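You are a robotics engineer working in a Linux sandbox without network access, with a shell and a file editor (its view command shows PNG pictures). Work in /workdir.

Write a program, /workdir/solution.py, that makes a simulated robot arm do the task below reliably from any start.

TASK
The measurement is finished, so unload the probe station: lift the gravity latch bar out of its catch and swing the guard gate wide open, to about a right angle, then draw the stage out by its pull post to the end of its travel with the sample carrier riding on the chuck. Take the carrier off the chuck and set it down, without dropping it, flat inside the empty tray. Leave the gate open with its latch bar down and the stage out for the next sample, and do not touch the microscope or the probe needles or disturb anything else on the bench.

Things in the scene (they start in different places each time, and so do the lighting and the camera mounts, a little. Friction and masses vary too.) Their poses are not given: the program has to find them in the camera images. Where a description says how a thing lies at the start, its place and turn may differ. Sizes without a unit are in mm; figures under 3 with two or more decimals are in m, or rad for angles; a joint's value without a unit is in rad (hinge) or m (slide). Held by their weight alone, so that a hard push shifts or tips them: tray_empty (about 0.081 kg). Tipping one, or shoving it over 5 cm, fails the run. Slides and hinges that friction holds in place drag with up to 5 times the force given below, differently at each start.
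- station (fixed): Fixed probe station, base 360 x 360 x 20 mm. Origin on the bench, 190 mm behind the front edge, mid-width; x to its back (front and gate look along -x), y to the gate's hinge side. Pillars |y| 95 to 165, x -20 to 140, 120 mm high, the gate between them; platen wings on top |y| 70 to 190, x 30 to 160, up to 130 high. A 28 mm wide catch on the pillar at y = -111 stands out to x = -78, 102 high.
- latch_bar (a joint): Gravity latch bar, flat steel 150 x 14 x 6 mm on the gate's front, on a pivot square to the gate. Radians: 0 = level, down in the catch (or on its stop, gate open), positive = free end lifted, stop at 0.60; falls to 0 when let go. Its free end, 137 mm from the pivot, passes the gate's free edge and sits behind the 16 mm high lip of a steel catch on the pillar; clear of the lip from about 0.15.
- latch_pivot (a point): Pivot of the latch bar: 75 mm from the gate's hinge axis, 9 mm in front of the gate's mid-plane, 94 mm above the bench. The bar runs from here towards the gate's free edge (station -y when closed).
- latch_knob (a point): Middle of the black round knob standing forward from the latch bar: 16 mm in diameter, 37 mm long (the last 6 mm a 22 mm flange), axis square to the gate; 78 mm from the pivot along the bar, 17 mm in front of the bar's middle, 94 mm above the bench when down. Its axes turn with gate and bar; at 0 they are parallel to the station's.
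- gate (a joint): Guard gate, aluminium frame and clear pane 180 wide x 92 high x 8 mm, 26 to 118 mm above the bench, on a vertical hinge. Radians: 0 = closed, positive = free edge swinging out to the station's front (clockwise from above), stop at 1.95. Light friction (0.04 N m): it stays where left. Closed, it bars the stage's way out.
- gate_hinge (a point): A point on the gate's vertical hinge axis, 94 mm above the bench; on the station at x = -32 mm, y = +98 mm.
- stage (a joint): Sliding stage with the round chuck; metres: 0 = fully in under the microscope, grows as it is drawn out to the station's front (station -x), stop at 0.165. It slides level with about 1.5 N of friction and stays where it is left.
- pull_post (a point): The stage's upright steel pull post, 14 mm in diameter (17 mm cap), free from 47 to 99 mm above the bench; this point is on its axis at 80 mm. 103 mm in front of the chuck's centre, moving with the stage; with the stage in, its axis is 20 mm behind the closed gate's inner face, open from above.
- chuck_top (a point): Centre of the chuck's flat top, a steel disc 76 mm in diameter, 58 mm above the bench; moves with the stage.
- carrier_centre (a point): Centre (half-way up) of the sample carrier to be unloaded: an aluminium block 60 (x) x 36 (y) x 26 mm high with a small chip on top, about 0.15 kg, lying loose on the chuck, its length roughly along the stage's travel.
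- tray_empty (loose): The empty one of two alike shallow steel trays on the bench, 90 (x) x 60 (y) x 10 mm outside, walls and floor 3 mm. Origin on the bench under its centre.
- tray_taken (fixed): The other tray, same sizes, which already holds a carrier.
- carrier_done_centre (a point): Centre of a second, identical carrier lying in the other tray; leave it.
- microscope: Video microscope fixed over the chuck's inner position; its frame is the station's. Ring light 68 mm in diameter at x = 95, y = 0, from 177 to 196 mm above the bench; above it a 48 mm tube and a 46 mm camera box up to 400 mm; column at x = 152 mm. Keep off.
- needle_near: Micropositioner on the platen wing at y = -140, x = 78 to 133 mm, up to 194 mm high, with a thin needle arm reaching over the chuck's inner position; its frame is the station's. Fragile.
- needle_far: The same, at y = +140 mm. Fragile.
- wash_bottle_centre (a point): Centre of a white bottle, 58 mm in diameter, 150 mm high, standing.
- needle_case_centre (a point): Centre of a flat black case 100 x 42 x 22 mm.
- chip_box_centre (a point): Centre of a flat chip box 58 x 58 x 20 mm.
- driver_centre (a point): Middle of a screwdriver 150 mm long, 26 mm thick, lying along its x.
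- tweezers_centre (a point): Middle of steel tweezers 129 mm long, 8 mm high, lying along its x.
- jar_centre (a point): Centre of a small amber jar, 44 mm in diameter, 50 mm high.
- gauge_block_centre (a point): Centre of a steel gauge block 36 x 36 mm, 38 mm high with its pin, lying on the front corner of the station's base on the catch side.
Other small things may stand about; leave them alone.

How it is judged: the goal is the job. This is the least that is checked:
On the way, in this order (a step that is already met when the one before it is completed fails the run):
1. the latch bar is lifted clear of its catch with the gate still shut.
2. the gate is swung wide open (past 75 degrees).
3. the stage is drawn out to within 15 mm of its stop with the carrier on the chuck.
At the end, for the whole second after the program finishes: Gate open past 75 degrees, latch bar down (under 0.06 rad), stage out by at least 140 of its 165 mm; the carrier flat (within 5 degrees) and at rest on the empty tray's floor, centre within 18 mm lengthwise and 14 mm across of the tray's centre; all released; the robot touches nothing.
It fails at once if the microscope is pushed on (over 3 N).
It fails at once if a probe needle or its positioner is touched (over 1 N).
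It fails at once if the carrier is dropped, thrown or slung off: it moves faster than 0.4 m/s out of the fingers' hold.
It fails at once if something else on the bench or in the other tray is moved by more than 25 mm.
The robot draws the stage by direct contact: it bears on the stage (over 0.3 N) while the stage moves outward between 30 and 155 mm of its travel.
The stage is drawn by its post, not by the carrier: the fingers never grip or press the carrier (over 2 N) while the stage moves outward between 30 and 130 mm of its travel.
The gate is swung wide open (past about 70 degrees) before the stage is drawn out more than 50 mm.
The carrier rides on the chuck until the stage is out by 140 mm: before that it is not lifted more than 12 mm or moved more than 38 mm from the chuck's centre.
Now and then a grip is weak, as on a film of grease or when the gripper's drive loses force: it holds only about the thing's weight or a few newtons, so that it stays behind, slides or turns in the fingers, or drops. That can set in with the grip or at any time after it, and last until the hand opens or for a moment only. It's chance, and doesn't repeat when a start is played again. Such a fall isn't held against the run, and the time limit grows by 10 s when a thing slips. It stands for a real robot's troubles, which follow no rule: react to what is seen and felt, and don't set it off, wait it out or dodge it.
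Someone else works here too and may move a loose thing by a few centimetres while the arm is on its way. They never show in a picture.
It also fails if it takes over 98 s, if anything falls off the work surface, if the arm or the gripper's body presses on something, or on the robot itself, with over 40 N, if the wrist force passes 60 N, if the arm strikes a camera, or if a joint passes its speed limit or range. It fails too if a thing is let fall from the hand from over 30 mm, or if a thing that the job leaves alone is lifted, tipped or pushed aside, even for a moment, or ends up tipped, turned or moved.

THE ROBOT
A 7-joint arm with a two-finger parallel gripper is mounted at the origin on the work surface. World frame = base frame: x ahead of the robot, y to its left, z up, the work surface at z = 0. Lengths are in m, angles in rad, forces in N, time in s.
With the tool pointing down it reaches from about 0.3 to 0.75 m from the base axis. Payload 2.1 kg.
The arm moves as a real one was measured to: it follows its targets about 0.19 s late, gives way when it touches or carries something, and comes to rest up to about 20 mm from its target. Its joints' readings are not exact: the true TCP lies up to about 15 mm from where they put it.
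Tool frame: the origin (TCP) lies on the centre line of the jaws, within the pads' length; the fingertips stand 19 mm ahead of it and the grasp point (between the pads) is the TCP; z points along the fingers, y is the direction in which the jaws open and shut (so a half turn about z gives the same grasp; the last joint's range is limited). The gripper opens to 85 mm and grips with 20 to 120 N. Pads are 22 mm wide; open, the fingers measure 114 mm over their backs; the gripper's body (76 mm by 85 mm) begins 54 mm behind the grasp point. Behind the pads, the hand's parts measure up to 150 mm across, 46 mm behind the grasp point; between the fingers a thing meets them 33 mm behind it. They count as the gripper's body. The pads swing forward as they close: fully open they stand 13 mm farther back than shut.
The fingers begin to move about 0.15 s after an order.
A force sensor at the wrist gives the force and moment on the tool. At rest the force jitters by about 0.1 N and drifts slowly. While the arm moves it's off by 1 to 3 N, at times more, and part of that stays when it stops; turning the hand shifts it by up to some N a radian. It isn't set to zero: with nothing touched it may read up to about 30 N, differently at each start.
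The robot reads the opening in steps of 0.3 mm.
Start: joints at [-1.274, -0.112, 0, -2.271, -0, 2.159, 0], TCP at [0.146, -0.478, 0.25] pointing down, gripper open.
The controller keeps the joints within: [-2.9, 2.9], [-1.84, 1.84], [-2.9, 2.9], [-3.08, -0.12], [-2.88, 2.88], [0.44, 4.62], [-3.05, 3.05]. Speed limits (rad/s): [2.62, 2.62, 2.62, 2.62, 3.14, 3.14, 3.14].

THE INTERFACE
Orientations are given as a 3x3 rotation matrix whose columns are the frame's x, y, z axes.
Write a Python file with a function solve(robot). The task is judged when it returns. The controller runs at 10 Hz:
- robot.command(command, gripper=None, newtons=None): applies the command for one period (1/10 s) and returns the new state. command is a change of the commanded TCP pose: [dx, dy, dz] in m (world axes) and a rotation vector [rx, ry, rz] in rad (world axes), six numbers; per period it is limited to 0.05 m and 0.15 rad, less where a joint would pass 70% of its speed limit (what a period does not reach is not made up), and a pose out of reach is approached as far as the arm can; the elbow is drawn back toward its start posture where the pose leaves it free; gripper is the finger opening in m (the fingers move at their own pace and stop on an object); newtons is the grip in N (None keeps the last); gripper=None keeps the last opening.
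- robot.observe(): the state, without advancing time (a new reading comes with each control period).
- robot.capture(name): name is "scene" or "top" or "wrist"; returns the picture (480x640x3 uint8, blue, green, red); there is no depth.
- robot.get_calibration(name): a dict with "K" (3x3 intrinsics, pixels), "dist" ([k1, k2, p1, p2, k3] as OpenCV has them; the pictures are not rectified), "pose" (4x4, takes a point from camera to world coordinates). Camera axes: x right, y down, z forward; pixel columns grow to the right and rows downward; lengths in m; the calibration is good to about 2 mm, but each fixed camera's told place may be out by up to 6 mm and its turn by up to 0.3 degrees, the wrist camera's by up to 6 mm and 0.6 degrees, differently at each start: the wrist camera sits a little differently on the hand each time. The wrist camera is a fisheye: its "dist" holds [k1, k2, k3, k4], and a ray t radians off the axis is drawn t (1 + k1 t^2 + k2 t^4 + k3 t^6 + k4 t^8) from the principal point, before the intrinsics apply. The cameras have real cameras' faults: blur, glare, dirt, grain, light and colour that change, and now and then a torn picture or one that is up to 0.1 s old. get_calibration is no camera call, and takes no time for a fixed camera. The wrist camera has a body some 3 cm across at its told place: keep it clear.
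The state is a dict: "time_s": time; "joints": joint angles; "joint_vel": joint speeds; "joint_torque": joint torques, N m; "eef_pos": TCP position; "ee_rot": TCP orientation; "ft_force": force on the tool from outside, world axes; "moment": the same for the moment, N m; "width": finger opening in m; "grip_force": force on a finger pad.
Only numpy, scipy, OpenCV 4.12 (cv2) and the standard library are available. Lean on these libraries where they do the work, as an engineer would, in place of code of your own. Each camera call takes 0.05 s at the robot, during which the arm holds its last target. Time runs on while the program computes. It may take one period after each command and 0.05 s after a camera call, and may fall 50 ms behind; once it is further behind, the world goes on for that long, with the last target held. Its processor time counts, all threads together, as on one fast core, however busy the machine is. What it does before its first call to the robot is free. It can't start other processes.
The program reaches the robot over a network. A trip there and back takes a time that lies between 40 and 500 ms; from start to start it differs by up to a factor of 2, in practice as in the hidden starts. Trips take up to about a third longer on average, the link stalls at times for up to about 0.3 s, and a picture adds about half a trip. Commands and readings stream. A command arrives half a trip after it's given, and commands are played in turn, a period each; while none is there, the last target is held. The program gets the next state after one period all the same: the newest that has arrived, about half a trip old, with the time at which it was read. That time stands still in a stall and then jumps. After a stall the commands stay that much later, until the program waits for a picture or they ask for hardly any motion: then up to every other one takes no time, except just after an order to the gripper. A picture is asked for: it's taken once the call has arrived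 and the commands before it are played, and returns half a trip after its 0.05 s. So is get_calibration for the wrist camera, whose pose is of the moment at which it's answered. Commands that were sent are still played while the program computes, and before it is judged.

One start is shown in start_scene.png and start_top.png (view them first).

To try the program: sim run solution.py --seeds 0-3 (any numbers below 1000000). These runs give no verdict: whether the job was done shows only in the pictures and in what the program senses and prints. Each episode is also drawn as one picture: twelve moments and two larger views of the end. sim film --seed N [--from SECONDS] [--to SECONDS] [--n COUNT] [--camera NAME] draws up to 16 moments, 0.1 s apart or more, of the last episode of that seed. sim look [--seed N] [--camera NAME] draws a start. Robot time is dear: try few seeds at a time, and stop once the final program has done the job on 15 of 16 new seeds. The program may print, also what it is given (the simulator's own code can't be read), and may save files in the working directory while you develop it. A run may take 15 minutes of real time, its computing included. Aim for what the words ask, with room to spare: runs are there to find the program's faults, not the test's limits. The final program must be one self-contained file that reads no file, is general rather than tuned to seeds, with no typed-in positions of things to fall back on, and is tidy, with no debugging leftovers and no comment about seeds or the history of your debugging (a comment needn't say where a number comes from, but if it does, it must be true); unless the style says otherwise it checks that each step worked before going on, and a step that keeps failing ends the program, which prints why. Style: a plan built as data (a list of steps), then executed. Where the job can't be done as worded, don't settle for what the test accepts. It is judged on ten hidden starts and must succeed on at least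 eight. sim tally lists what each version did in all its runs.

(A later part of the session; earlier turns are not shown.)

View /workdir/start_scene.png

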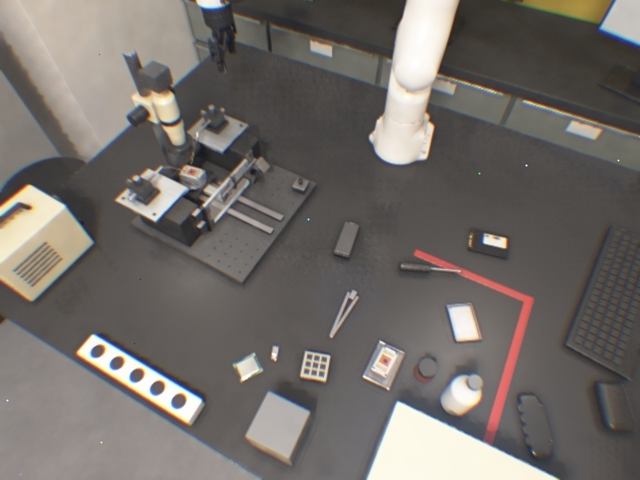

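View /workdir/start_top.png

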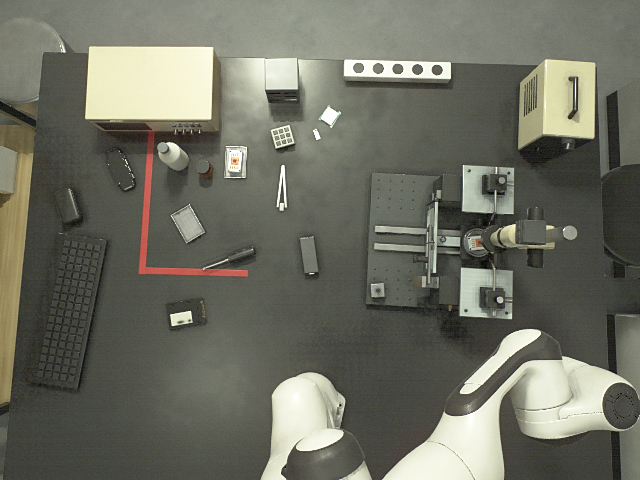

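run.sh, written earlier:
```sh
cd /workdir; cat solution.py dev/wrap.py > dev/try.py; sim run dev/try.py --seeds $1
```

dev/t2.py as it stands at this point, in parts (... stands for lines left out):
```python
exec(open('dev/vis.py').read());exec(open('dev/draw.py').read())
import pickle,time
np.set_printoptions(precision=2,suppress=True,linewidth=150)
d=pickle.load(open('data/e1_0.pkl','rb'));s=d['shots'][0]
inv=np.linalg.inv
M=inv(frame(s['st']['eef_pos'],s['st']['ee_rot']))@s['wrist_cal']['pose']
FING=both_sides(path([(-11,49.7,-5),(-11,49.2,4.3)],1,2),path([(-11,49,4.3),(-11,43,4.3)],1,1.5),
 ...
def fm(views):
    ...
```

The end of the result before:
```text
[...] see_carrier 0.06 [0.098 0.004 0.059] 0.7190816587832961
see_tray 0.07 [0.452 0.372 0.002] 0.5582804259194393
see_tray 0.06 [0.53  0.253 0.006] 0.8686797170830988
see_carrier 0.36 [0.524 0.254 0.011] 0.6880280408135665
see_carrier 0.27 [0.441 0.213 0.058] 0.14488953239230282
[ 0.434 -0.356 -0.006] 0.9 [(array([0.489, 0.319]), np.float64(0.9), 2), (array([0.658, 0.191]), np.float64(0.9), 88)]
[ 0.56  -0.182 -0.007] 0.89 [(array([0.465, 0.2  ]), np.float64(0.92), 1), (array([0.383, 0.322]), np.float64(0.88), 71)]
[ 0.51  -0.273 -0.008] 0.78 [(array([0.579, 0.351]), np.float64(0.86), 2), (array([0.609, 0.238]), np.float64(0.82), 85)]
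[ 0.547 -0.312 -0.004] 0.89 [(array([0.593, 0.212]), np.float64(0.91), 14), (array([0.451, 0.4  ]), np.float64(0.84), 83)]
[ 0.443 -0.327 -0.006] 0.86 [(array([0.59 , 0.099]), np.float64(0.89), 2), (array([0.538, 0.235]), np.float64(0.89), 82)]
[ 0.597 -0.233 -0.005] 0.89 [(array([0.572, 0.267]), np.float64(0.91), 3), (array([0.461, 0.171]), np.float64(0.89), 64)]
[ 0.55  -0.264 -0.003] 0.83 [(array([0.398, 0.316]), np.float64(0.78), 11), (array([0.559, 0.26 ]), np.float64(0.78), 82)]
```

```bash
bash /workdir/dev/run.sh 0-0
```

```text
seed 0: ran (71.45 s, 0.96 s of it while the program computed)
  peaks (forces smoothed over 0.04 s; joint_speed as a share of its limit): {'wrist_N': 11.68, 'joint_speed': 0.36}
  printed:
         see_station_from_afar [ 464.2 -200.7   -0. ] -101.5 s=0.93 0.51s
      0.0 find the station: err [0. 0. 0.] w 85.5 g 0 Fmax 0.0 q7 0.00
         see_mount [ -87.6  -11.2 -120.1] -89.8 s=0.67 0.06s
      5.0 calibrate the wrist camera: err [-29.6   1.4   4. ] w 85.5 g 0 Fmax 2.1 q7 1.48
         see_station [ 465.5 -214.5    6.2] -102.2 s=0.76 0.11s
         read_joint 0.0134 s=0.44 0.04s
         read_joint -0.0009 s=0.66 0.02s
      8.7 measure the station: err [-3.9  2.  -0.3] w 85.5 g 0 Fmax 1.5 q7 1.52
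     13.4 grip the knob: err [-0.4  0.7 -0.9] w 19.8 g 26 Fmax 16.3 q7 1.52
     15.8 lift the latch bar: err [-1.3  0.2 -2.7] w 19.8 g 25 Fmax 7.5 q7 1.53
     20.8 swing the gate open: err [-0.4  4.2 -1.4] w 19.8 g 26 Fmax 4.8 q7 2.90
     24.9 lower the latch bar: err [  3.6   1.7 -29.3] w 42.0 g 0 Fmax 6.6 q7 2.91
         see_station [ 465.6 -214.6    6.2] -102.2 s=0.64 0.05s
         read_joint 1.6550 s=0.54 0.04s
         read_joint 0.0000 s=0.63 0.02s
     29.1 check the gate: err [-4.9  3.8 -0.8] w 85.0 g 0 Fmax 2.1 q7 2.93
     34.0 grip the post: err [ 0.5  0.2 -2.6] w 12.4 g 65 Fmax 2.6 q7 1.75
     40.1 draw the stage: err [  4.9  -1.1 -27.7] w 42.0 g 0 Fmax 7.4 q7 2.09
         see_station [ 465.8 -214.6    6.1] -102.2 s=0.54 0.05s
         read_joint 1.6554 s=0.65 0.03s
         read_joint 0.1663 s=0.63 0.02s
     43.7 check the stage: err [-3.4  1.9  0.6] w 85.0 g 0 Fmax 1.5 q7 2.03
         see_trays [437.2 376.6   5.1] -22.6 s=0.72 | [509.5 261.2   1.3] 4.6 s=0.60 0.43s
     43.7 find the empty tray: err [-3.4  1.9  0.6] w 85.0 g 0 Fmax 0.3 q7 1.51
         see_carrier [ 484.6 -145.4   63.7] -92.8 s=0.39 0.06s
     48.3 find the carrier: err [-4.3  0.2  5.3] w 85.0 g 0 Fmax 1.1 q7 1.51
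     51.9 grip the carrier: err [ 1.3 -0.5  1.9] w 34.9 g 51 Fmax 1.7 q7 1.50
     53.3 lift the carrier: err [ -0.4   0.9 -22.6] w 34.9 g 50 Fmax 2.6 q7 1.33
         see_carrier_in_hand [-3.6  0.  30. ] 0.0 s=0.61 0.03s
         see_tray [449.5 376.    6.3] -23.4 s=0.75 0.07s
     58.8 measure the tray: err [10.9 -3.2 -5.2] w 34.9 g 50 Fmax 2.9 q7 1.33
         low tray [ 0.9  0.6 -1.3] 0.59
     62.7 lower the carrier: err [-2.8 -3.7  4.7] w 34.9 g 50 Fmax 2.6 q7 1.13
     68.7 set the carrier down: err [  1.6   0.4 -30.6] w 52.1 g 0 Fmax 5.6 q7 1.13
         see_tray [447.4 377.5   7.6] -23.2 s=0.67 0.06s
         see_carrier [456.2 376.    9.4] -23.5 s=0.50 0.06s
     70.1 check the carrier: err [-2.7 -1.7 -6. ] w 52.1 g 0 Fmax 1.2 q7 1.12
    Done: gate open, stage out, carrier in the tray.
    log 0
seed 0 drawn, picture: /workdir/pics/film_3_0.png
1 run
```

View /workdir/pics/film_3_0.png

```bash
cd /workdir; cat > dev/show.py <<'E'
exec(open('solution.py').read());exec(open('dev/draw.py').read())
import pickle,sys
L=pickle.load(open(f'data/r_{sys.argv[1]}.pkl','rb'));ims=[];last=None
def V(x):
    v=View(x[1],x[2],x[3]);v.picture=np.pad(v.picture,((0,480-len(v.picture)),(0,0),(0,0)));return v
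items=[]
for name,t,a,r in L['calls']:
    if name=='see_station': S=r[0][0];items.append([V(a[0]),[placed(S,np.vstack([STATION_BODY,RAILS]))],t]);k=0
    elif name=='read_joint':
        items[-1][1].append(placed(S@HINGE@turn(z=-r[0][0]),GATE) if k==0 else placed(S@shift(-r[0][0]),STAGE));k+=1
    elif name in('see_tray','low'): items.append([V(a[0]),[placed(r[0][0],TRAY)],t])
    elif name=='see_carrier': items.append([V(a[0]),[placed(r[0][0],CARRIER)] if r[0][0] is not None else [],t])
    elif name=='see_carrier_in_hand': items.append([V(a[0]),[placed(a[1]@r[0][0],CARRIER)],t])
    elif name=='see_trays': items+=[[V(x),[placed(q[0],TRAY_COARSE) for q in r if q[0] is not None],t] for x in a[0]]
for v,o,t in items:
    im=draw(v,o,1);cv2.putText(im,f'{t:.1f}',(5,20),0,.7,(0,255,255),2);ims.append(im)
if len(sys.argv)>2: ims=[ims[int(i)] for i in sys.argv[2].split(',')]
cv2.imwrite('m.png',tile(ims,3))
E
cat > dev/tr.py <<'E'
exec(open('solution.py').read())
import pickle,sys
np.set_printoptions(precision=1,suppress=True,linewidth=170)
L=pickle.load(open(f'data/r_{sys.argv[1]}.pkl','rb'));S=L['job']['station'];f0=L['states'][0]['ft_force']
for s in L['states']:
    if float(sys.argv[2])<=s['time_s']<=float(sys.argv[3]):
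        print(f"{s['time_s']:.2f}",apply(inv(S),s['goal'][:3,3])*1e3,apply(inv(S),s['eef_pos'])*1e3,'b',s['bias'][:3]@S[:3,:3]*1e3,'F',(s['ft_force']-f0)@S[:3,:3],f"w {s['width']*1e3:.1f} g {s['grip_force']:.0f}")
E
python3 dev/show.py 0; python3 dev/tr.py 0 9.5 24; python3 dev/tr.py 0 63 68
```

View /workdir/m.png

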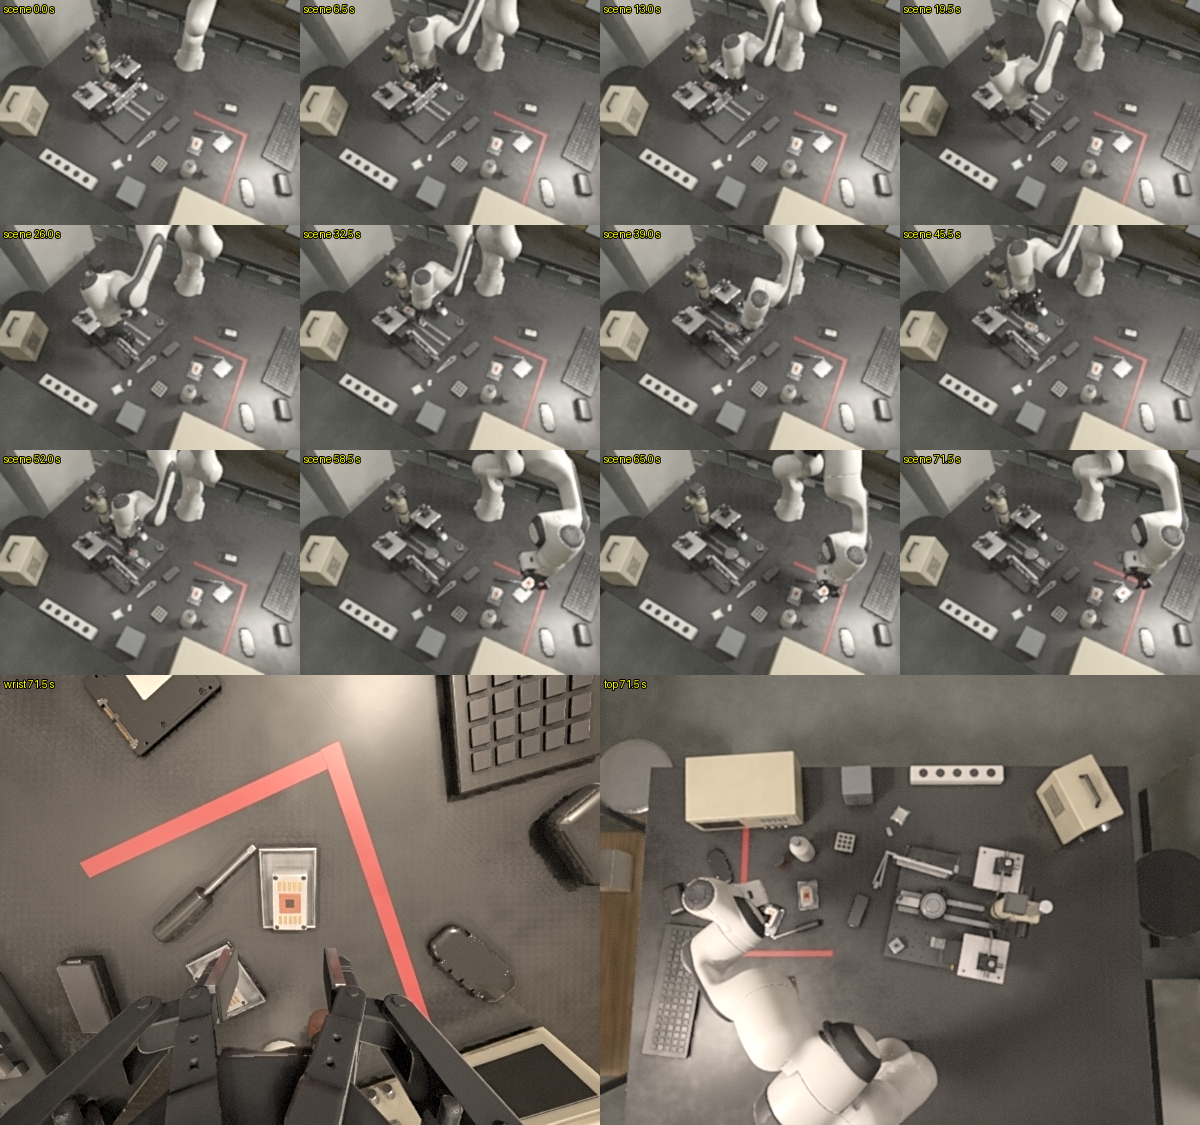

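```text
9.59 [-71.5 -53.9 152.3] [-70.9 -29.  165.1] b [ 1.9  2.5 -0.3] F [-0.   1.1  0.3] w 42.0 g 0
9.69 [-71.5 -53.9 152.3] [-70.8 -37.9 153.9] b [1.8 1.6 0.9] F [ 0.   0.3 -0.7] w 42.0 g 0
9.78 [-71.5 -53.9 152.3] [-71.  -44.1 147.1] b [1.7 0.3 2.3] F [ 0.  -0.3 -0.8] w 42.0 g 0
9.88 [-71.5 -53.9 152.3] [-71.1 -47.9 144.5] b [ 1.6 -1.1  3.9] F [ 0.2 -0.2 -0.6] w 42.0 g 0
9.99 [-71.5 -53.9 152.3] [-71.3 -49.3 145.9] b [ 1.6 -2.3  5.4] F [-0.2 -0.3 -0.4] w 42.0 g 0
10.09 [-71.5 -53.9 152.3] [-71.4 -49.8 148.6] b [ 1.5 -3.2  6.7] F [-0.4  0.4  0.2] w 42.0 g 0
10.19 [-71.5 -53.9 152.3] [-71.4 -50.6 151.2] b [ 1.5 -4.   7.5] F [-0.5  0.2  0.1] w 42.0 g 0
10.29 [-71.5 -53.9 152.3] [-71.5 -51.8 153.2] b [ 1.5 -4.7  7.7] F [0.2 0.3 0. ] w 42.0 g 0
10.39 [-71.5 -53.9 152.3] [-71.5 -53.  154.5] b [ 1.5 -5.1  7.5] F [-0.3  0.1 -0.2] w 42.0 g 0
10.49 [-71.5 -53.9 151.4] [-71.5 -54.1 155.3] b [ 1.5 -5.3  7. ] F [-0.1  0.2 -0.2] w 42.0 g 0
10.59 [-71.5 -54.  148.8] [-71.4 -55.  155.5] b [ 1.5 -5.2  6.4] F [-0.3  0.2  0.2] w 42.0 g 0
10.69 [-71.5 -54.  144.9] [-71.4 -55.8 155.1] b [ 1.5 -5.   5.8] F [-0.2  0.6  0.2] w 42.0 g 0
10.79 [-71.6 -54.1 139.9] [-71.3 -56.6 154.1] b [ 1.5 -4.6  5.2] F [ 0.2 -0.   0.3] w 42.0 g 0
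10.89 [-71.6 -54.2 134.1] [-71.2 -57.5 152.5] b [ 1.5 -4.1  4.9] F [-0.1  0.5  0.4] w 42.0 g 0
10.99 [-71.7 -54.2 128. ] [-71.1 -58.7 150.1] b [ 1.4 -3.4  4.8] F [-0.2  0.2  0. ] w 42.0 g 0
11.09 [-71.7 -54.3 121.6] [-71.1 -59.5 146.2] b [ 1.3 -2.4  4.8] F [0.3 0.1 0.1] w 42.0 g 0
11.19 [-71.8 -54.4 115.4] [-71.2 -59.7 140.8] b [ 1.3 -1.3  4.8] F [-0.3 -0.5 -0.1] w 42.0 g 0
11.29 [-71.9 -54.5 109.7] [-71.2 -59.4 134.4] b [ 1.2 -0.2  4.8] F [ 0.3 -0.4  0. ] w 42.0 g 0
11.39 [-71.9 -54.6 104.7] [-71.3 -58.9 127.7] b [1.1 0.8 4.7] F [-0.1  0.2  0.1] w 42.0 g 0
11.49 [-71.9 -54.6 100.8] [-71.3 -58.5 121. ] b [1.  1.8 4.7] F [-0.3 -0.1 -0.8] w 42.0 g 0
11.59 [-72.  -54.6  98.2] [-71.4 -58.4 114.8] b [1.  2.6 4.8] F [-0.4 -0.   0.2] w 42.0 g 0
11.69 [-72.  -54.7  97.3] [-71.5 -58.3 109.5] b [0.9 3.4 4.8] F [0.4 0.2 0.3] w 42.0 g 0
11.79 [-72.  -54.7  97.3] [-71.6 -58.4 105.4] b [0.8 4.2 4.7] F [-0.   0.3 -0.3] w 42.0 g 0
11.89 [-72.  -54.7  97.3] [-71.7 -58.5 102.8] b [0.8 4.9 4.7] F [ 0.2  0.7 -0.4] w 42.0 g 0
11.99 [-72.  -54.7  97.3] [-71.8 -58.3 101.7] b [0.7 5.7 4.6] F [-0.2  0.4 -0.2] w 42.0 g 0
12.08 [-72.  -54.7  97.3] [-71.8 -57.7 101.7] b [0.7 6.4 4.5] F [-0.1  0.3 -0. ] w 42.0 g 0
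12.19 [-72.  -54.7  97.3] [-71.8 -56.6 102.2] b [0.7 7.  3.8] F [-0.1  0.3 -0.2] w 42.0 g 0
12.29 [-72.  -54.7  97.3] [-71.8 -55.8 102.5] b [0.6 7.4 2.8] F [-0.3 -0.1 -0. ] w 42.0 g 0
12.39 [-72.  -54.7  97.3] [-71.8 -55.2 102.4] b [0.6 7.7 1.7] F [-0.3 -0.2  0.1] w 42.0 g 0
12.49 [-72.  -54.7  97.3] [-71.9 -54.7 101.8] b [0.5 7.8 0.7] F [-0.5  0.1  0.2] w 42.0 g 0
12.59 [-72.  -54.7  97.3] [-71.9 -54.4 100.8] b [ 0.5  7.8 -0.2] F [-0.5  0.   0. ] w 42.0 g 0
12.69 [-72.  -54.7  97.3] [-72.  -54.3  99.7] b [ 0.5  7.7 -0.9] F [-0.1  0.1 -0. ] w 42.0 g 0
12.79 [-72.  -54.7  97.3] [-72.  -54.2  98.5] b [ 0.5  7.6 -1.4] F [-0.6  0.2  0. ] w 42.0 g 0
12.89 [-72.  -54.7  97.3] [-72.  -54.2  97.5] b [ 0.5  7.6 -1.4] F [-0.   0.2  0.1] w 42.0 g 0
12.99 [-72.  -54.7  97.3] [-72.  -54.2  96.8] b [ 0.5  7.6 -1.4] F [0.2 0.4 0.2] w 42.0 g 0
13.09 [-72.  -54.7  97.3] [-72.  -54.2  96.4] b [ 0.5  7.6 -1.4] F [-0.2  0.4  0. ] w 33.7 g 0
13.19 [-72.  -54.7  97.3] [-72.2 -55.5  95.8] b [ 0.5  7.6 -1.4] F [-0.2 -5.5 15.3] w 19.8 g 27
13.29 [-72.  -54.7  97.3] [-72.6 -55.2  96.4] b [ 0.5  7.6 -1.4] F [-0.4 -5.6  4.7] w 19.8 g 26
13.39 [-72.  -54.7  97.3] [-72.6 -55.2  96.4] b [ 0.5  7.6 -1.4] F [-0.5 -5.4  5. ] w 19.8 g 26
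13.49 [-72.  -54.6  97.8] [-72.6 -55.2  96.4] b [ 0.5  7.6 -1.4] F [-0.6 -5.7  4.9] w 19.8 g 26
13.58 [-72.  -54.6  99.2] [-72.6 -55.2  96.4] b [ 0.5  7.6 -1.4] F [-0.6 -5.5  5. ] w 19.8 g 26
13.68 [-72.  -54.4 101.3] [-72.6 -55.2  96.4] b [ 0.5  7.6 -1.4] F [-0.5 -5.1  4.9] w 19.8 g 26
13.79 [-72.  -54.1 103.9] [-72.6 -55.4  96.6] b [ 0.5  7.6 -1.4] F [ 0.3 -1.3 -0.9] w 19.8 g 25
13.88 [-72.  -53.7 106.9] [-72.5 -55.4  96.7] b [ 0.5  7.6 -1.4] F [ 0.2 -1.  -1.2] w 19.8 g 25
13.99 [-71.9 -53.1 110.1] [-72.3 -55.3  98. ] b [ 0.5  7.6 -1.4] F [ 0.3 -1.7  0.2] w 19.8 g 26
14.09 [-71.9 -52.4 113.2] [-71.9 -55.2 101. ] b [ 0.5  7.6 -1.4] F [ 0.7 -1.6 -0.5] w 19.8 g 25
14.19 [-71.9 -51.6 116.1] [-71.6 -54.9 104.4] b [ 0.5  7.6 -1.4] F [ 1.  -0.8 -1.7] w 19.8 g 25
14.29 [-71.9 -50.8 118.6] [-71.5 -54.4 107.4] b [ 0.5  7.6 -1.4] F [ 0.6 -0.8 -1.6] w 19.8 g 25
14.39 [-71.9 -50.1 120.6] [-71.5 -53.8 110.1] b [ 0.5  7.6 -1.4] F [ 1.2 -1.1 -1.4] w 19.8 g 25
14.49 [-71.9 -49.6 121.9] [-71.5 -53.2 112.6] b [ 0.5  7.6 -1.4] F [ 0.6 -1.7 -0.9] w 19.8 g 25
14.59 [-71.9 -49.4 122.4] [-71.6 -52.5 114.8] b [ 0.5  7.6 -1.4] F [ 0.6 -2.1 -1. ] w 19.8 g 26
14.69 [-71.9 -49.4 122.4] [-71.7 -51.9 116.4] b [ 0.5  7.6 -0.9] F [ 0.5 -2.8 -0.3] w 19.8 g 26
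14.78 [-71.9 -49.4 122.4] [-71.8 -51.6 117.2] b [ 0.5  7.6 -0.5] F [ 0.4 -3.3  0.7] w 19.8 g 26
14.89 [-71.9 -49.4 122.4] [-71.9 -51.4 117.7] b [0.5 7.6 0.1] F [ 0.8 -3.4  0.7] w 19.8 g 26
14.99 [-71.9 -49.4 122.4] [-71.9 -51.3 118. ] b [0.5 7.7 0.7] F [ 0.5 -3.3  0.3] w 19.8 g 26
15.09 [-71.9 -49.4 122.4] [-71.9 -51.2 118.3] b [0.5 7.7 1.5] F [ 0.5 -3.4  0.1] w 19.8 g 26
15.18 [-71.9 -49.4 122.4] [-71.8 -51.2 118.5] b [0.5 7.7 2.3] F [ 0.6 -3.3 -0.1] w 19.8 g 26
15.29 [-71.9 -49.4 122.4] [-71.8 -51.1 118.7] b [0.5 7.7 3. ] F [ 0.5 -3.2 -0.4] w 19.8 g 25
15.39 [-71.9 -49.4 122.4] [-71.8 -51.1 118.9] b [0.5 7.7 3.8] F [ 0.8 -3.  -0.7] w 19.8 g 25
15.49 [-71.9 -49.4 122.4] [-71.8 -51.  119.1] b [0.5 7.7 4.5] F [ 0.7 -3.1 -1.1] w 19.8 g 25
15.59 [-71.9 -49.4 122.4] [-71.8 -50.9 119.4] b [0.5 7.7 5.2] F [ 0.8 -2.9 -1.3] w 19.8 g 25
15.68 [-71.9 -49.4 122.4] [-71.8 -50.9 119.5] b [0.5 7.7 5.8] F [ 0.5 -2.4 -1.7] w 19.8 g 25
15.79 [-71.9 -49.4 122.4] [-71.8 -50.8 119.8] b [0.5 7.7 6.3] F [ 0.4 -2.4 -2.1] w 19.8 g 25
15.89 [-72.3 -49.3 122.4] [-71.8 -50.7 119.9] b [0.5 7.7 6.3] F [ 0.5 -2.5 -2.2] w 19.8 g 25
15.98 [-73.5 -49.  122.4] [-71.8 -50.7 120.1] b [0.5 7.7 6.3] F [ 0.2 -2.5 -2.4] w 19.8 g 25
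16.09 [-75.5 -48.4 122.4] [-71.8 -50.7 120.2] b [0.5 7.7 6.3] F [ 0.5 -2.5 -2.4] w 19.8 g 25
16.19 [-78.3 -47.6 122.4] [-71.9 -50.7 120.3] b [0.5 7.7 6.3] F [ 0.6 -2.3 -2.6] w 19.8 g 25
16.29 [-81.6 -46.4 122.4] [-72.6 -50.5 120.4] b [0.5 7.7 6.3] F [ 0.8 -2.5 -2.5] w 19.8 g 25
16.39 [-85.6 -45.  122.4] [-73.8 -50.2 120.5] b [0.5 7.7 6.3] F [ 0.8 -2.9 -2.5] w 19.8 g 25
16.49 [-90.1 -43.2 122.4] [-75.6 -49.7 120.6] b [0.5 7.7 6.3] F [ 0.  -2.6 -2.6] w 19.8 g 25
16.58 [-95.1 -41.1 122.4] [-78.2 -48.9 120.7] b [0.5 7.7 6.3] F [-0.1 -2.9 -2.6] w 19.8 g 25
16.69 [-100.5  -38.5  122.4] [-81.5 -47.9 120.7] b [0.5 7.7 6.3] F [-0.1 -3.5 -2.5] w 19.8 g 25
16.79 [-106.2  -35.5  122.4] [-85.3 -46.7 120.7] b [0.5 7.7 6.3] F [ 0.  -2.9 -2.7] w 19.8 g 25
16.89 [-112.2  -32.   122.4] [-89.9 -45.  120.8] b [0.5 7.7 6.3] F [-0.  -2.2 -2.2] w 19.8 g 25
16.99 [-118.3  -28.   122.4] [-95.2 -42.8 120.8] b [0.5 7.7 6.3] F [-0.1 -2.7 -2.2] w 19.8 g 25
17.08 [-124.5  -23.5  122.4] [-100.5  -40.5  120.8] b [0.5 7.7 6.3] F [-0.1 -2.9 -1.5] w 19.8 g 25
17.19 [-130.7  -18.5  122.4] [-107.   -37.2  120.9] b [0.5 7.7 6.3] F [-0.5 -2.8 -2.5] w 19.8 g 25
17.28 [-136.8  -13.1  122.4] [-112.7  -34.   121. ] b [0.5 7.7 6.3] F [-0.9 -3.1 -2.4] w 19.8 g 25
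17.39 [-142.8   -7.1  122.4] [-119.5  -29.8  121.2] b [0.5 7.7 6.3] F [-0.8 -2.6 -2.8] w 19.8 g 25
17.49 [-148.6   -0.6  122.4] [-125.8  -25.4  121.4] b [0.5 7.7 6.3] F [-1.2 -2.4 -3.4] w 19.8 g 25
17.59 [-154.     6.2  122.4] [-132.   -20.5  121.7] b [0.5 7.7 6.3] F [-1.4 -2.8 -3.4] w 19.8 g 25
17.69 [-159.2   13.5  122.4] [-138.1  -15.2  122. ] b [0.5 7.7 6.3] F [-1.3 -2.9 -3.1] w 19.8 g 25
17.79 [-163.9   21.   122.4] [-143.9   -9.5  122.3] b [0.5 7.7 6.3] F [-0.7 -1.7 -3. ] w 19.8 g 25
17.89 [-168.1   28.8  122.4] [-149.6   -3.3  122.6] b [0.5 7.7 6.3] F [-2.4 -1.5 -3.4] w 19.8 g 25
17.98 [-171.9   36.9  122.4] [-154.7    2.9  122.7] b [0.5 7.7 6.3] F [-1.9 -2.9 -3.1] w 19.8 g 25
18.09 [-175.2   45.   122.3] [-160.6   10.8  122.7] b [0.5 7.7 6.3] F [-1.3 -2.4 -2.7] w 19.8 g 25
18.19 [-177.9   53.2  122.3] [-165.6   18.3  122.7] b [0.5 7.7 6.3] F [-0.7 -2.5 -3.5] w 19.8 g 25
18.29 [-180.2   61.3  122.3] [-170.    26.2  122.7] b [0.5 7.7 6.3] F [-2.1 -1.3 -2.7] w 19.8 g 25
18.38 [-182.    69.4  122.3] [-173.4   32.8  122.7] b [0.5 7.7 6.3] F [-3.  -1.5 -2. ] w 19.8 g 25
18.49 [-183.2   77.2  122.3] [-177.4   42.3  122.7] b [0.5 7.7 6.3] F [-2.7 -1.9 -2.9] w 19.8 g 25
18.59 [-184.1   84.8  122.3] [-180.4   50.4  122.7] b [0.5 7.7 6.3] F [-3.1 -2.4 -2.6] w 19.8 g 25
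18.69 [-184.5   92.1  122.3] [-182.8   58.6  122.6] b [0.5 7.7 6.3] F [-3.1 -1.8 -3.1] w 19.8 g 25
18.79 [-184.6   99.   122.3] [-184.7   66.6  122.6] b [0.5 7.7 6.3] F [-3.4 -1.3 -2.3] w 19.8 g 25
18.89 [-184.4  105.5  122.2] [-186.1   74.4  122.6] b [0.5 7.7 6.3] F [-3.5 -0.9 -2.7] w 19.8 g 25
18.98 [-184.   111.4  122.2] [-187.    81.3  122.5] b [0.5 7.7 6.3] F [-3.3 -1.2 -3.2] w 19.8 g 25
19.09 [-183.5  116.8  122.2] [-187.7   89.2  122.5] b [0.5 7.7 6.3] F [-3.  -1.3 -3.3] w 19.8 g 25
19.19 [-182.8  121.6  122.2] [-188.    96.   122.4] b [0.5 7.7 6.3] F [-3.3 -1.8 -2.5] w 19.8 g 25
19.28 [-182.1  125.8  122.2] [-188.   101.8  122.2] b [0.5 7.7 6.3] F [-2.8 -1.6 -3.2] w 19.8 g 25
19.39 [-181.4  129.3  122.2] [-187.9  108.   121.9] b [0.5 7.7 6.3] F [-2.4 -1.  -3.1] w 19.8 g 25
19.49 [-180.8  132.1  122.2] [-187.6  113.2  121.6] b [0.5 7.7 6.3] F [-1.8 -0.7 -2.9] w 19.8 g 25
19.58 [-180.3  134.1  122.2] [-187.2  117.2  121.4] b [0.5 7.7 6.3] F [-2.1 -0.6 -2.9] w 19.8 g 25
19.69 [-180.   135.3  122.2] [-186.6  121.4  121.3] b [0.5 7.7 6.3] F [-1.5 -1.  -2.9] w 19.8 g 25
19.79 [-179.9  135.8  122.2] [-186.1  124.5  121.3] b [0.5 7.7 6.3] F [-1.8 -1.2 -2.8] w 19.8 g 25
19.89 [-179.9  135.8  122.2] [-185.6  126.8  121.3] b [0.5 8.  6.3] F [-1.7 -1.2 -2.7] w 19.8 g 25
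19.99 [-179.9  135.8  122.2] [-185.3  128.4  121.3] b [0.5 8.5 6.3] F [-1.9 -0.6 -2.4] w 19.8 g 25
20.09 [-179.9  135.8  122.2] [-185.1  129.2  121.3] b [0.5 9.2 6.3] F [-2.1 -0.8 -2.6] w 19.8 g 25
20.19 [-179.9  135.8  122.2] [-185.   129.7  121.3] b [ 0.5 10.2  6.3] F [-1.9 -0.9 -2.5] w 19.8 g 25
20.29 [-179.9  135.8  122.2] [-184.9  130.2  121.3] b [ 0.5 11.3  6.3] F [-1.7 -1.1 -2.6] w 19.8 g 25
20.39 [-179.9  135.8  122.2] [-184.8  130.8  121.2] b [ 0.5 12.5  6.3] F [-1.5 -1.2 -2.4] w 19.8 g 25
20.49 [-179.9  135.8  122.2] [-184.6  131.5  121.2] b [ 0.5 13.5  6.3] F [-1.4 -1.4 -2.8] w 19.8 g 25
20.59 [-179.9  135.8  122.2] [-184.4  132.5  121.1] b [ 0.5 14.3  6.3] F [-1.4 -1.2 -2.6] w 19.8 g 25
20.69 [-179.9  135.8  122.2] [-184.1  133.5  121. ] b [ 0.5 15.   6.3] F [-1.3 -1.6 -2.4] w 19.8 g 25
20.79 [-179.9  135.8  122.2] [-183.9  134.4  120.9] b [ 0.5 15.4  6.3] F [-1.1 -2.1 -2.1] w 19.8 g 26
20.88 [-180.1  135.8  121.6] [-183.7  135.2  120.8] b [ 0.5 15.4  6.3] F [-0.9 -2.4 -2. ] w 19.8 g 26
20.99 [-180.6  135.8  120.1] [-183.5  136.   120.7] b [ 0.5 15.4  6.3] F [-0.8 -2.5 -2. ] w 19.8 g 26
21.09 [-181.3  135.8  117.7] [-183.3  136.5  120.7] b [ 0.5 15.4  6.3] F [-0.8 -2.3 -1.8] w 19.8 g 26
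21.19 [-182.   135.8  114.8] [-183.3  136.6  120.4] b [ 0.5 15.4  6.3] F [-1.1 -2.3 -1.2] w 19.8 g 26
21.29 [-182.7  135.8  111.5] [-183.3  136.7  120.1] b [ 0.5 15.4  6.3] F [-2.1 -2.2 -0.6] w 19.8 g 26
21.39 [-183.3  135.7  108. ] [-183.3  136.9  119.6] b [ 0.5 15.4  6.3] F [-2.5 -2.2  0.5] w 19.8 g 26
21.49 [-183.7  135.7  104.6] [-183.5  137.1  118.8] b [ 0.5 15.4  6.3] F [-2.5 -2.2  1.1] w 19.8 g 26
21.59 [-183.9  135.7  101.6] [-183.7  137.3  117.9] b [ 0.5 15.4  6.3] F [-2.2 -1.7  2. ] w 19.8 g 26
21.68 [-184.1  135.7   99.2] [-183.9  137.8  116.9] b [ 0.5 15.4  6.3] F [-2.2 -1.7  2.9] w 19.8 g 26
21.79 [-184.1  135.7   97.5] [-184.   138.5  115.5] b [ 0.5 15.4  6.3] F [-2.4 -1.8  4.5] w 19.8 g 26
21.89 [-184.1  135.7   96.9] [-184.1  139.3  114.2] b [ 0.5 15.4  6.3] F [-1.7 -1.5  4.7] w 19.8 g 27
21.99 [-184.1  135.7   96.9] [-184.2  140.1  112.8] b [ 0.5 15.4  5.1] F [-1.7 -1.4  5.1] w 19.8 g 27
22.09 [-184.1  135.7   96.9] [-184.3  140.7  111.7] b [ 0.5 15.4  3.4] F [-1.9 -1.2  5.3] w 19.8 g 28
22.15 [-184.1  135.7   96.9] [-184.3  141.   111.3] b [ 0.5 15.4  1.4] F [-2.1 -1.2  5.1] w 19.8 g 28
22.15 [-184.1  135.7   96.9] [-184.3  141.   111.3] b [ 0.5 15.4 -1. ] F [-2.1 -1.2  5.1] w 19.8 g 28
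22.39 [-184.1  135.7   96.9] [-184.4  141.8  109.4] b [ 0.5 15.4 -3.8] F [-2.3 -1.   5.5] w 19.8 g 28
22.48 [-184.1  135.7   96.9] [-184.6  142.2  108.3] b [ 0.5 15.4 -6.3] F [-1.7 -1.   5.7] w 19.8 g 28
22.59 [-184.1  135.7   96.9] [-184.7  142.6  107.1] b [ 0.5 15.4 -8.6] F [-1.9 -0.8  6.1] w 19.8 g 29
22.69 [-184.1  135.7   96.9] [-184.9  143.   105.4] b [  0.5  15.4 -10.6] F [-1.7 -0.6  5.9] w 19.8 g 29
22.79 [-184.1  135.7   96.9] [-185.1  143.4  103.2] b [  0.5  15.4 -12.3] F [-2.1 -0.2  6. ] w 19.8 g 29
22.89 [-184.1  135.7   96.9] [-185.3  143.8  100.8] b [  0.5  15.4 -13.5] F [-2.7  0.   5.9] w 19.8 g 29
22.99 [-184.1  135.7   96.9] [-185.5  144.2   98.3] b [  0.5  15.4 -14.3] F [-2.  -0.3  5.7] w 19.8 g 29
23.09 [-185.5  144.2   98.3] [-185.6  144.4   96.1] b [0. 0. 0.] F [-2.1  0.2  5.6] w 19.8 g 29
23.19 [-185.5  144.2   98.3] [-185.7  144.6   94.3] b [0. 0. 0.] F [-1.9 -0.4  5.4] w 19.8 g 29
23.29 [-185.5  144.2   98.3] [-185.7  145.    93.4] b [0. 0. 0.] F [-1.  -0.6  6.5] w 19.8 g 29
23.38 [-185.5  144.2   98.3] [-185.7  145.4   93.8] b [0. 0. 0.] F [ 0.7 -1.3  4. ] w 19.8 g 29
23.49 [-185.5  144.2   98.3] [-185.7  145.5   94.2] b [0. 0. 0.] F [-0.6  0.2 -0.1] w 25.8 g 0
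23.59 [-185.5  144.2   98.3] [-185.7  145.5   94.2] b [0. 0. 0.] F [ 0.4  0.6 -0. ] w 40.6 g 0
23.69 [-185.5  144.2   98.3] [-185.7  145.5   94.2] b [0. 0. 0.] F [ 0.7  0.1 -0.1] w 42.0 g 0
23.78 [-185.5  144.2   98.3] [-185.7  145.5   94.2] b [0. 0. 0.] F [0.4 0.5 0. ] w 42.0 g 0
23.89 [-185.5  144.2   98.3] [-185.7  145.5   94.2] b [0. 0. 0.] F [ 0.7  0.5 -0.1] w 42.0 g 0
23.99 [-185.4  144.2  100.8] [-185.7  145.5   94.2] b [ 0.  -0.3  0.8] F [ 0.7  0.4 -0.1] w 42.0 g 0
63.08 [-572.8 -136.1   80.8] [-568.6 -138.   103.8] b [-3.2 -0.8  6.5] F [-0.2 -0.5 -0.7] w 34.9 g 50
63.19 [-573.  -136.    73.5] [-569.4 -138.    99.3] b [-3.9 -0.5  5.9] F [-0.3 -0.3 -1. ] w 34.9 g 50
63.29 [-573.2 -136.    67.2] [-569.9 -138.1   92.1] b [-4.5 -0.1  5.9] F [-0.3 -0.3 -1.8] w 34.9 g 50
63.39 [-573.3 -136.    62.8] [-570.2 -138.5   83.3] b [-5.   0.2  5.9] F [-0.3 -0.4 -1.7] w 34.9 g 50
63.49 [-573.4 -136.    61.1] [-570.1 -139.    74.5] b [-5.5  0.7  5.9] F [-0.2 -0.6 -1.7] w 34.9 g 50
63.59 [-573.4 -136.    61.1] [-569.8 -139.5   67.4] b [-6.1  1.3  5.9] F [-0.2  0.  -2.2] w 34.9 g 50
63.69 [-573.4 -136.    61.1] [-569.7 -139.7   63.1] b [-6.8  2.   6. ] F [ 0.3 -0.6 -2.2] w 34.9 g 50
63.79 [-573.4 -136.    61.1] [-570.3 -139.2   61.7] b [-7.5  2.8  6. ] F [-0.1 -0.5 -2.3] w 34.9 g 50
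63.89 [-573.4 -136.    61.1] [-571.5 -138.2   62.3] b [-8.1  3.4  6.1] F [-0.2 -0.4 -2.2] w 34.9 g 50
63.99 [-573.4 -136.    61.1] [-572.7 -137.2   63.4] b [-8.5  3.9  6.1] F [-0.1 -0.7 -1.9] w 34.9 g 50
64.09 [-573.4 -136.    61.1] [-573.7 -136.4   64.1] b [-8.6  4.1  5.6] F [-0.  -0.6 -1.6] w 34.9 g 50
64.19 [-573.4 -136.    61.1] [-574.3 -135.8   64.3] b [-8.6  4.2  5. ] F [ 0.2 -0.6 -1.5] w 34.9 g 50
64.29 [-573.4 -136.    61.1] [-574.7 -135.5   64.1] b [-8.4  4.2  4.4] F [ 0.2 -0.8 -1.4] w 34.9 g 50
64.38 [-573.4 -136.    61.1] [-574.8 -135.4   63.5] b [-8.1  4.1  3.8] F [ 0.2 -0.9 -1.1] w 34.9 g 50
64.49 [-573.4 -136.    61.1] [-574.8 -135.4   62.7] b [-7.8  4.   3.3] F [ 0.1 -0.6 -1.5] w 34.9 g 50
64.59 [-573.4 -136.    61.1] [-574.7 -135.4   62. ] b [-7.5  3.8  3. ] F [ 0.  -0.7 -1.6] w 34.9 g 50
64.69 [-573.4 -136.    61.1] [-574.6 -135.5   61.3] b [-7.3  3.7  2.8] F [-0.2 -0.4 -1.6] w 34.9 g 50
64.79 [-573.4 -136.    60.9] [-574.4 -135.7   60.8] b [-7.   3.6  2.8] F [-0.1 -0.4 -1.5] w 34.9 g 50
64.89 [-573.4 -136.    60.2] [-574.2 -135.7   60.5] b [-6.8  3.6  2.8] F [-0.2 -0.7 -1.8] w 34.9 g 50
64.99 [-573.4 -136.    59.1] [-574.1 -135.7   60.3] b [-6.7  3.5  2.8] F [-0.2 -0.6 -1.7] w 34.9 g 50
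65.09 [-573.4 -136.    57.7] [-573.9 -135.6   60. ] b [-6.5  3.5  2.8] F [-0.2 -0.5 -1.9] w 34.9 g 50
65.19 [-573.4 -136.    56. ] [-573.6 -135.7   59.5] b [-6.4  3.4  2.8] F [-0.1 -0.6 -1.6] w 34.9 g 50
65.29 [-573.5 -136.1   54. ] [-573.2 -135.9   58.5] b [-6.4  3.3  2.8] F [-0.3 -0.3 -1.6] w 34.9 g 50
65.39 [-573.5 -136.1   51.8] [-572.7 -136.2   57.1] b [-6.4  3.3  2.8] F [-0.3 -0.5 -1.7] w 34.9 g 50
65.48 [-573.5 -136.1   49.4] [-572.3 -136.6   55.6] b [-6.6  3.4  2.8] F [ 0.  -0.3 -1.5] w 34.9 g 50
65.57 [-573.5 -136.2   46.9] [-572.2 -136.7   54.1] b [-6.8  3.5  2.8] F [-0.1 -0.5 -1.3] w 34.9 g 50
65.57 [-573.6 -136.2   44.4] [-572.2 -136.7   54.1] b [-7.1  3.6  2.8] F [-0.1 -0.5 -1.3] w 34.9 g 50
65.78 [-573.6 -136.2   41.8] [-572.4 -136.8   49.1] b [-7.3  3.7  2.8] F [ 0.  -0.2 -1.4] w 34.9 g 50
65.89 [-573.6 -136.3   39.3] [-572.4 -136.9   46.9] b [-7.5  3.8  2.8] F [ 0.1 -0.3 -1.6] w 34.9 g 50
65.98 [-573.6 -136.3   36.8] [-572.6 -136.9   45.6] b [-7.8  4.   2.8] F [-0.3 -0.2 -1.8] w 34.9 g 50
66.09 [-573.6 -136.3   34.4] [-572.9 -136.8   43.9] b [-7.9  4.1  2.8] F [ 0.1 -0.3 -1.6] w 34.9 g 50
66.19 [-573.7 -136.4   32.3] [-573.1 -136.7   41.8] b [-8.1  4.3  2.8] F [ 0.  -0.4 -1.6] w 34.9 g 50
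66.29 [-573.7 -136.4   30.3] [-574.  -136.2   40.8] b [-8.2  4.4  2.8] F [-0.2 -0.4 -0.8] w 34.9 g 50
66.39 [-573.7 -136.4   28.5] [-574.7 -135.7   40.6] b [-8.1  4.3  2.8] F [-0.1 -0.6  0.8] w 34.9 g 51
66.49 [-573.7 -136.4   27.1] [-575.2 -135.3   40.4] b [-7.9  4.2  2.8] F [ 0.5 -1.1  3.9] w 34.9 g 51
66.59 [-575.2 -135.3   40.4] [-575.6 -135.    40.4] b [0. 0. 0.] F [ 0.7 -1.   4.5] w 34.9 g 51
66.69 [-575.2 -135.3   40.4] [-575.8 -134.8   40.4] b [0. 0. 0.] F [ 0.9 -0.8  5.5] w 34.9 g 51
66.79 [-575.2 -135.3   40.4] [-575.9 -134.7   40.4] b [0. 0. 0.] F [ 0.2 -1.2  5.2] w 34.9 g 51
66.89 [-575.2 -135.3   40.4] [-575.9 -134.7   40.4] b [0. 0. 0.] F [-0.3 -0.9  4.9] w 34.9 g 51
66.99 [-575.2 -135.3   40.4] [-575.7 -134.7   40.1] b [0. 0. 0.] F [-0.5 -0.4  0.2] w 42.0 g 0
67.09 [-575.2 -135.3   40.4] [-575.3 -134.4   39.8] b [0. 0. 0.] F [-0.2 -0.4  0. ] w 51.8 g 0
67.18 [-575.2 -135.3   40.4] [-575.  -134.    39.8] b [0. 0. 0.] F [-0.3 -0.3 -0. ] w 52.1 g 0
67.29 [-575.2 -135.3   40.4] [-574.7 -133.7   39.8] b [0. 0. 0.] F [-0.1 -0.2  0.3] w 52.1 g 0
67.39 [-575.2 -135.3   42.3] [-574.7 -133.6   39.8] b [-0.1 -0.3  0.1] F [-0.2 -0.3  0.3] w 52.1 g 0
67.49 [-575.2 -135.2   47.7] [-574.7 -133.7   39.8] b [-0.2 -0.7  0.2] F [-0.2 -0.5  0.3] w 52.1 g 0
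67.58 [-575.1 -135.1   55.8] [-574.8 -133.7   39.8] b [-0.3 -1.   0.4] F [-0.1 -0.4  0.4] w 52.1 g 0
67.69 [-575.  -135.    66.3] [-574.8 -133.8   39.8] b [-0.4 -1.3  0.5] F [-0.1 -0.3  0.2] w 52.1 g 0
67.79 [-574.9 -134.8   78.5] [-574.8 -133.7   39.9] b [-0.5 -1.6  0.6] F [-0.1 -0.3  0.1] w 52.1 g 0
67.89 [-574.8 -134.6   91.8] [-575.4 -133.2   41.4] b [-0.6 -1.9  0.7] F [ 0.2 -0.7 -0.6] w 52.1 g 0
67.99 [-574.6 -134.4  105.8] [-576.6 -132.2   46.8] b [-0.5 -2.3  0.9] F [ 0.1 -0.6 -0.3] w 52.1 g 0
```

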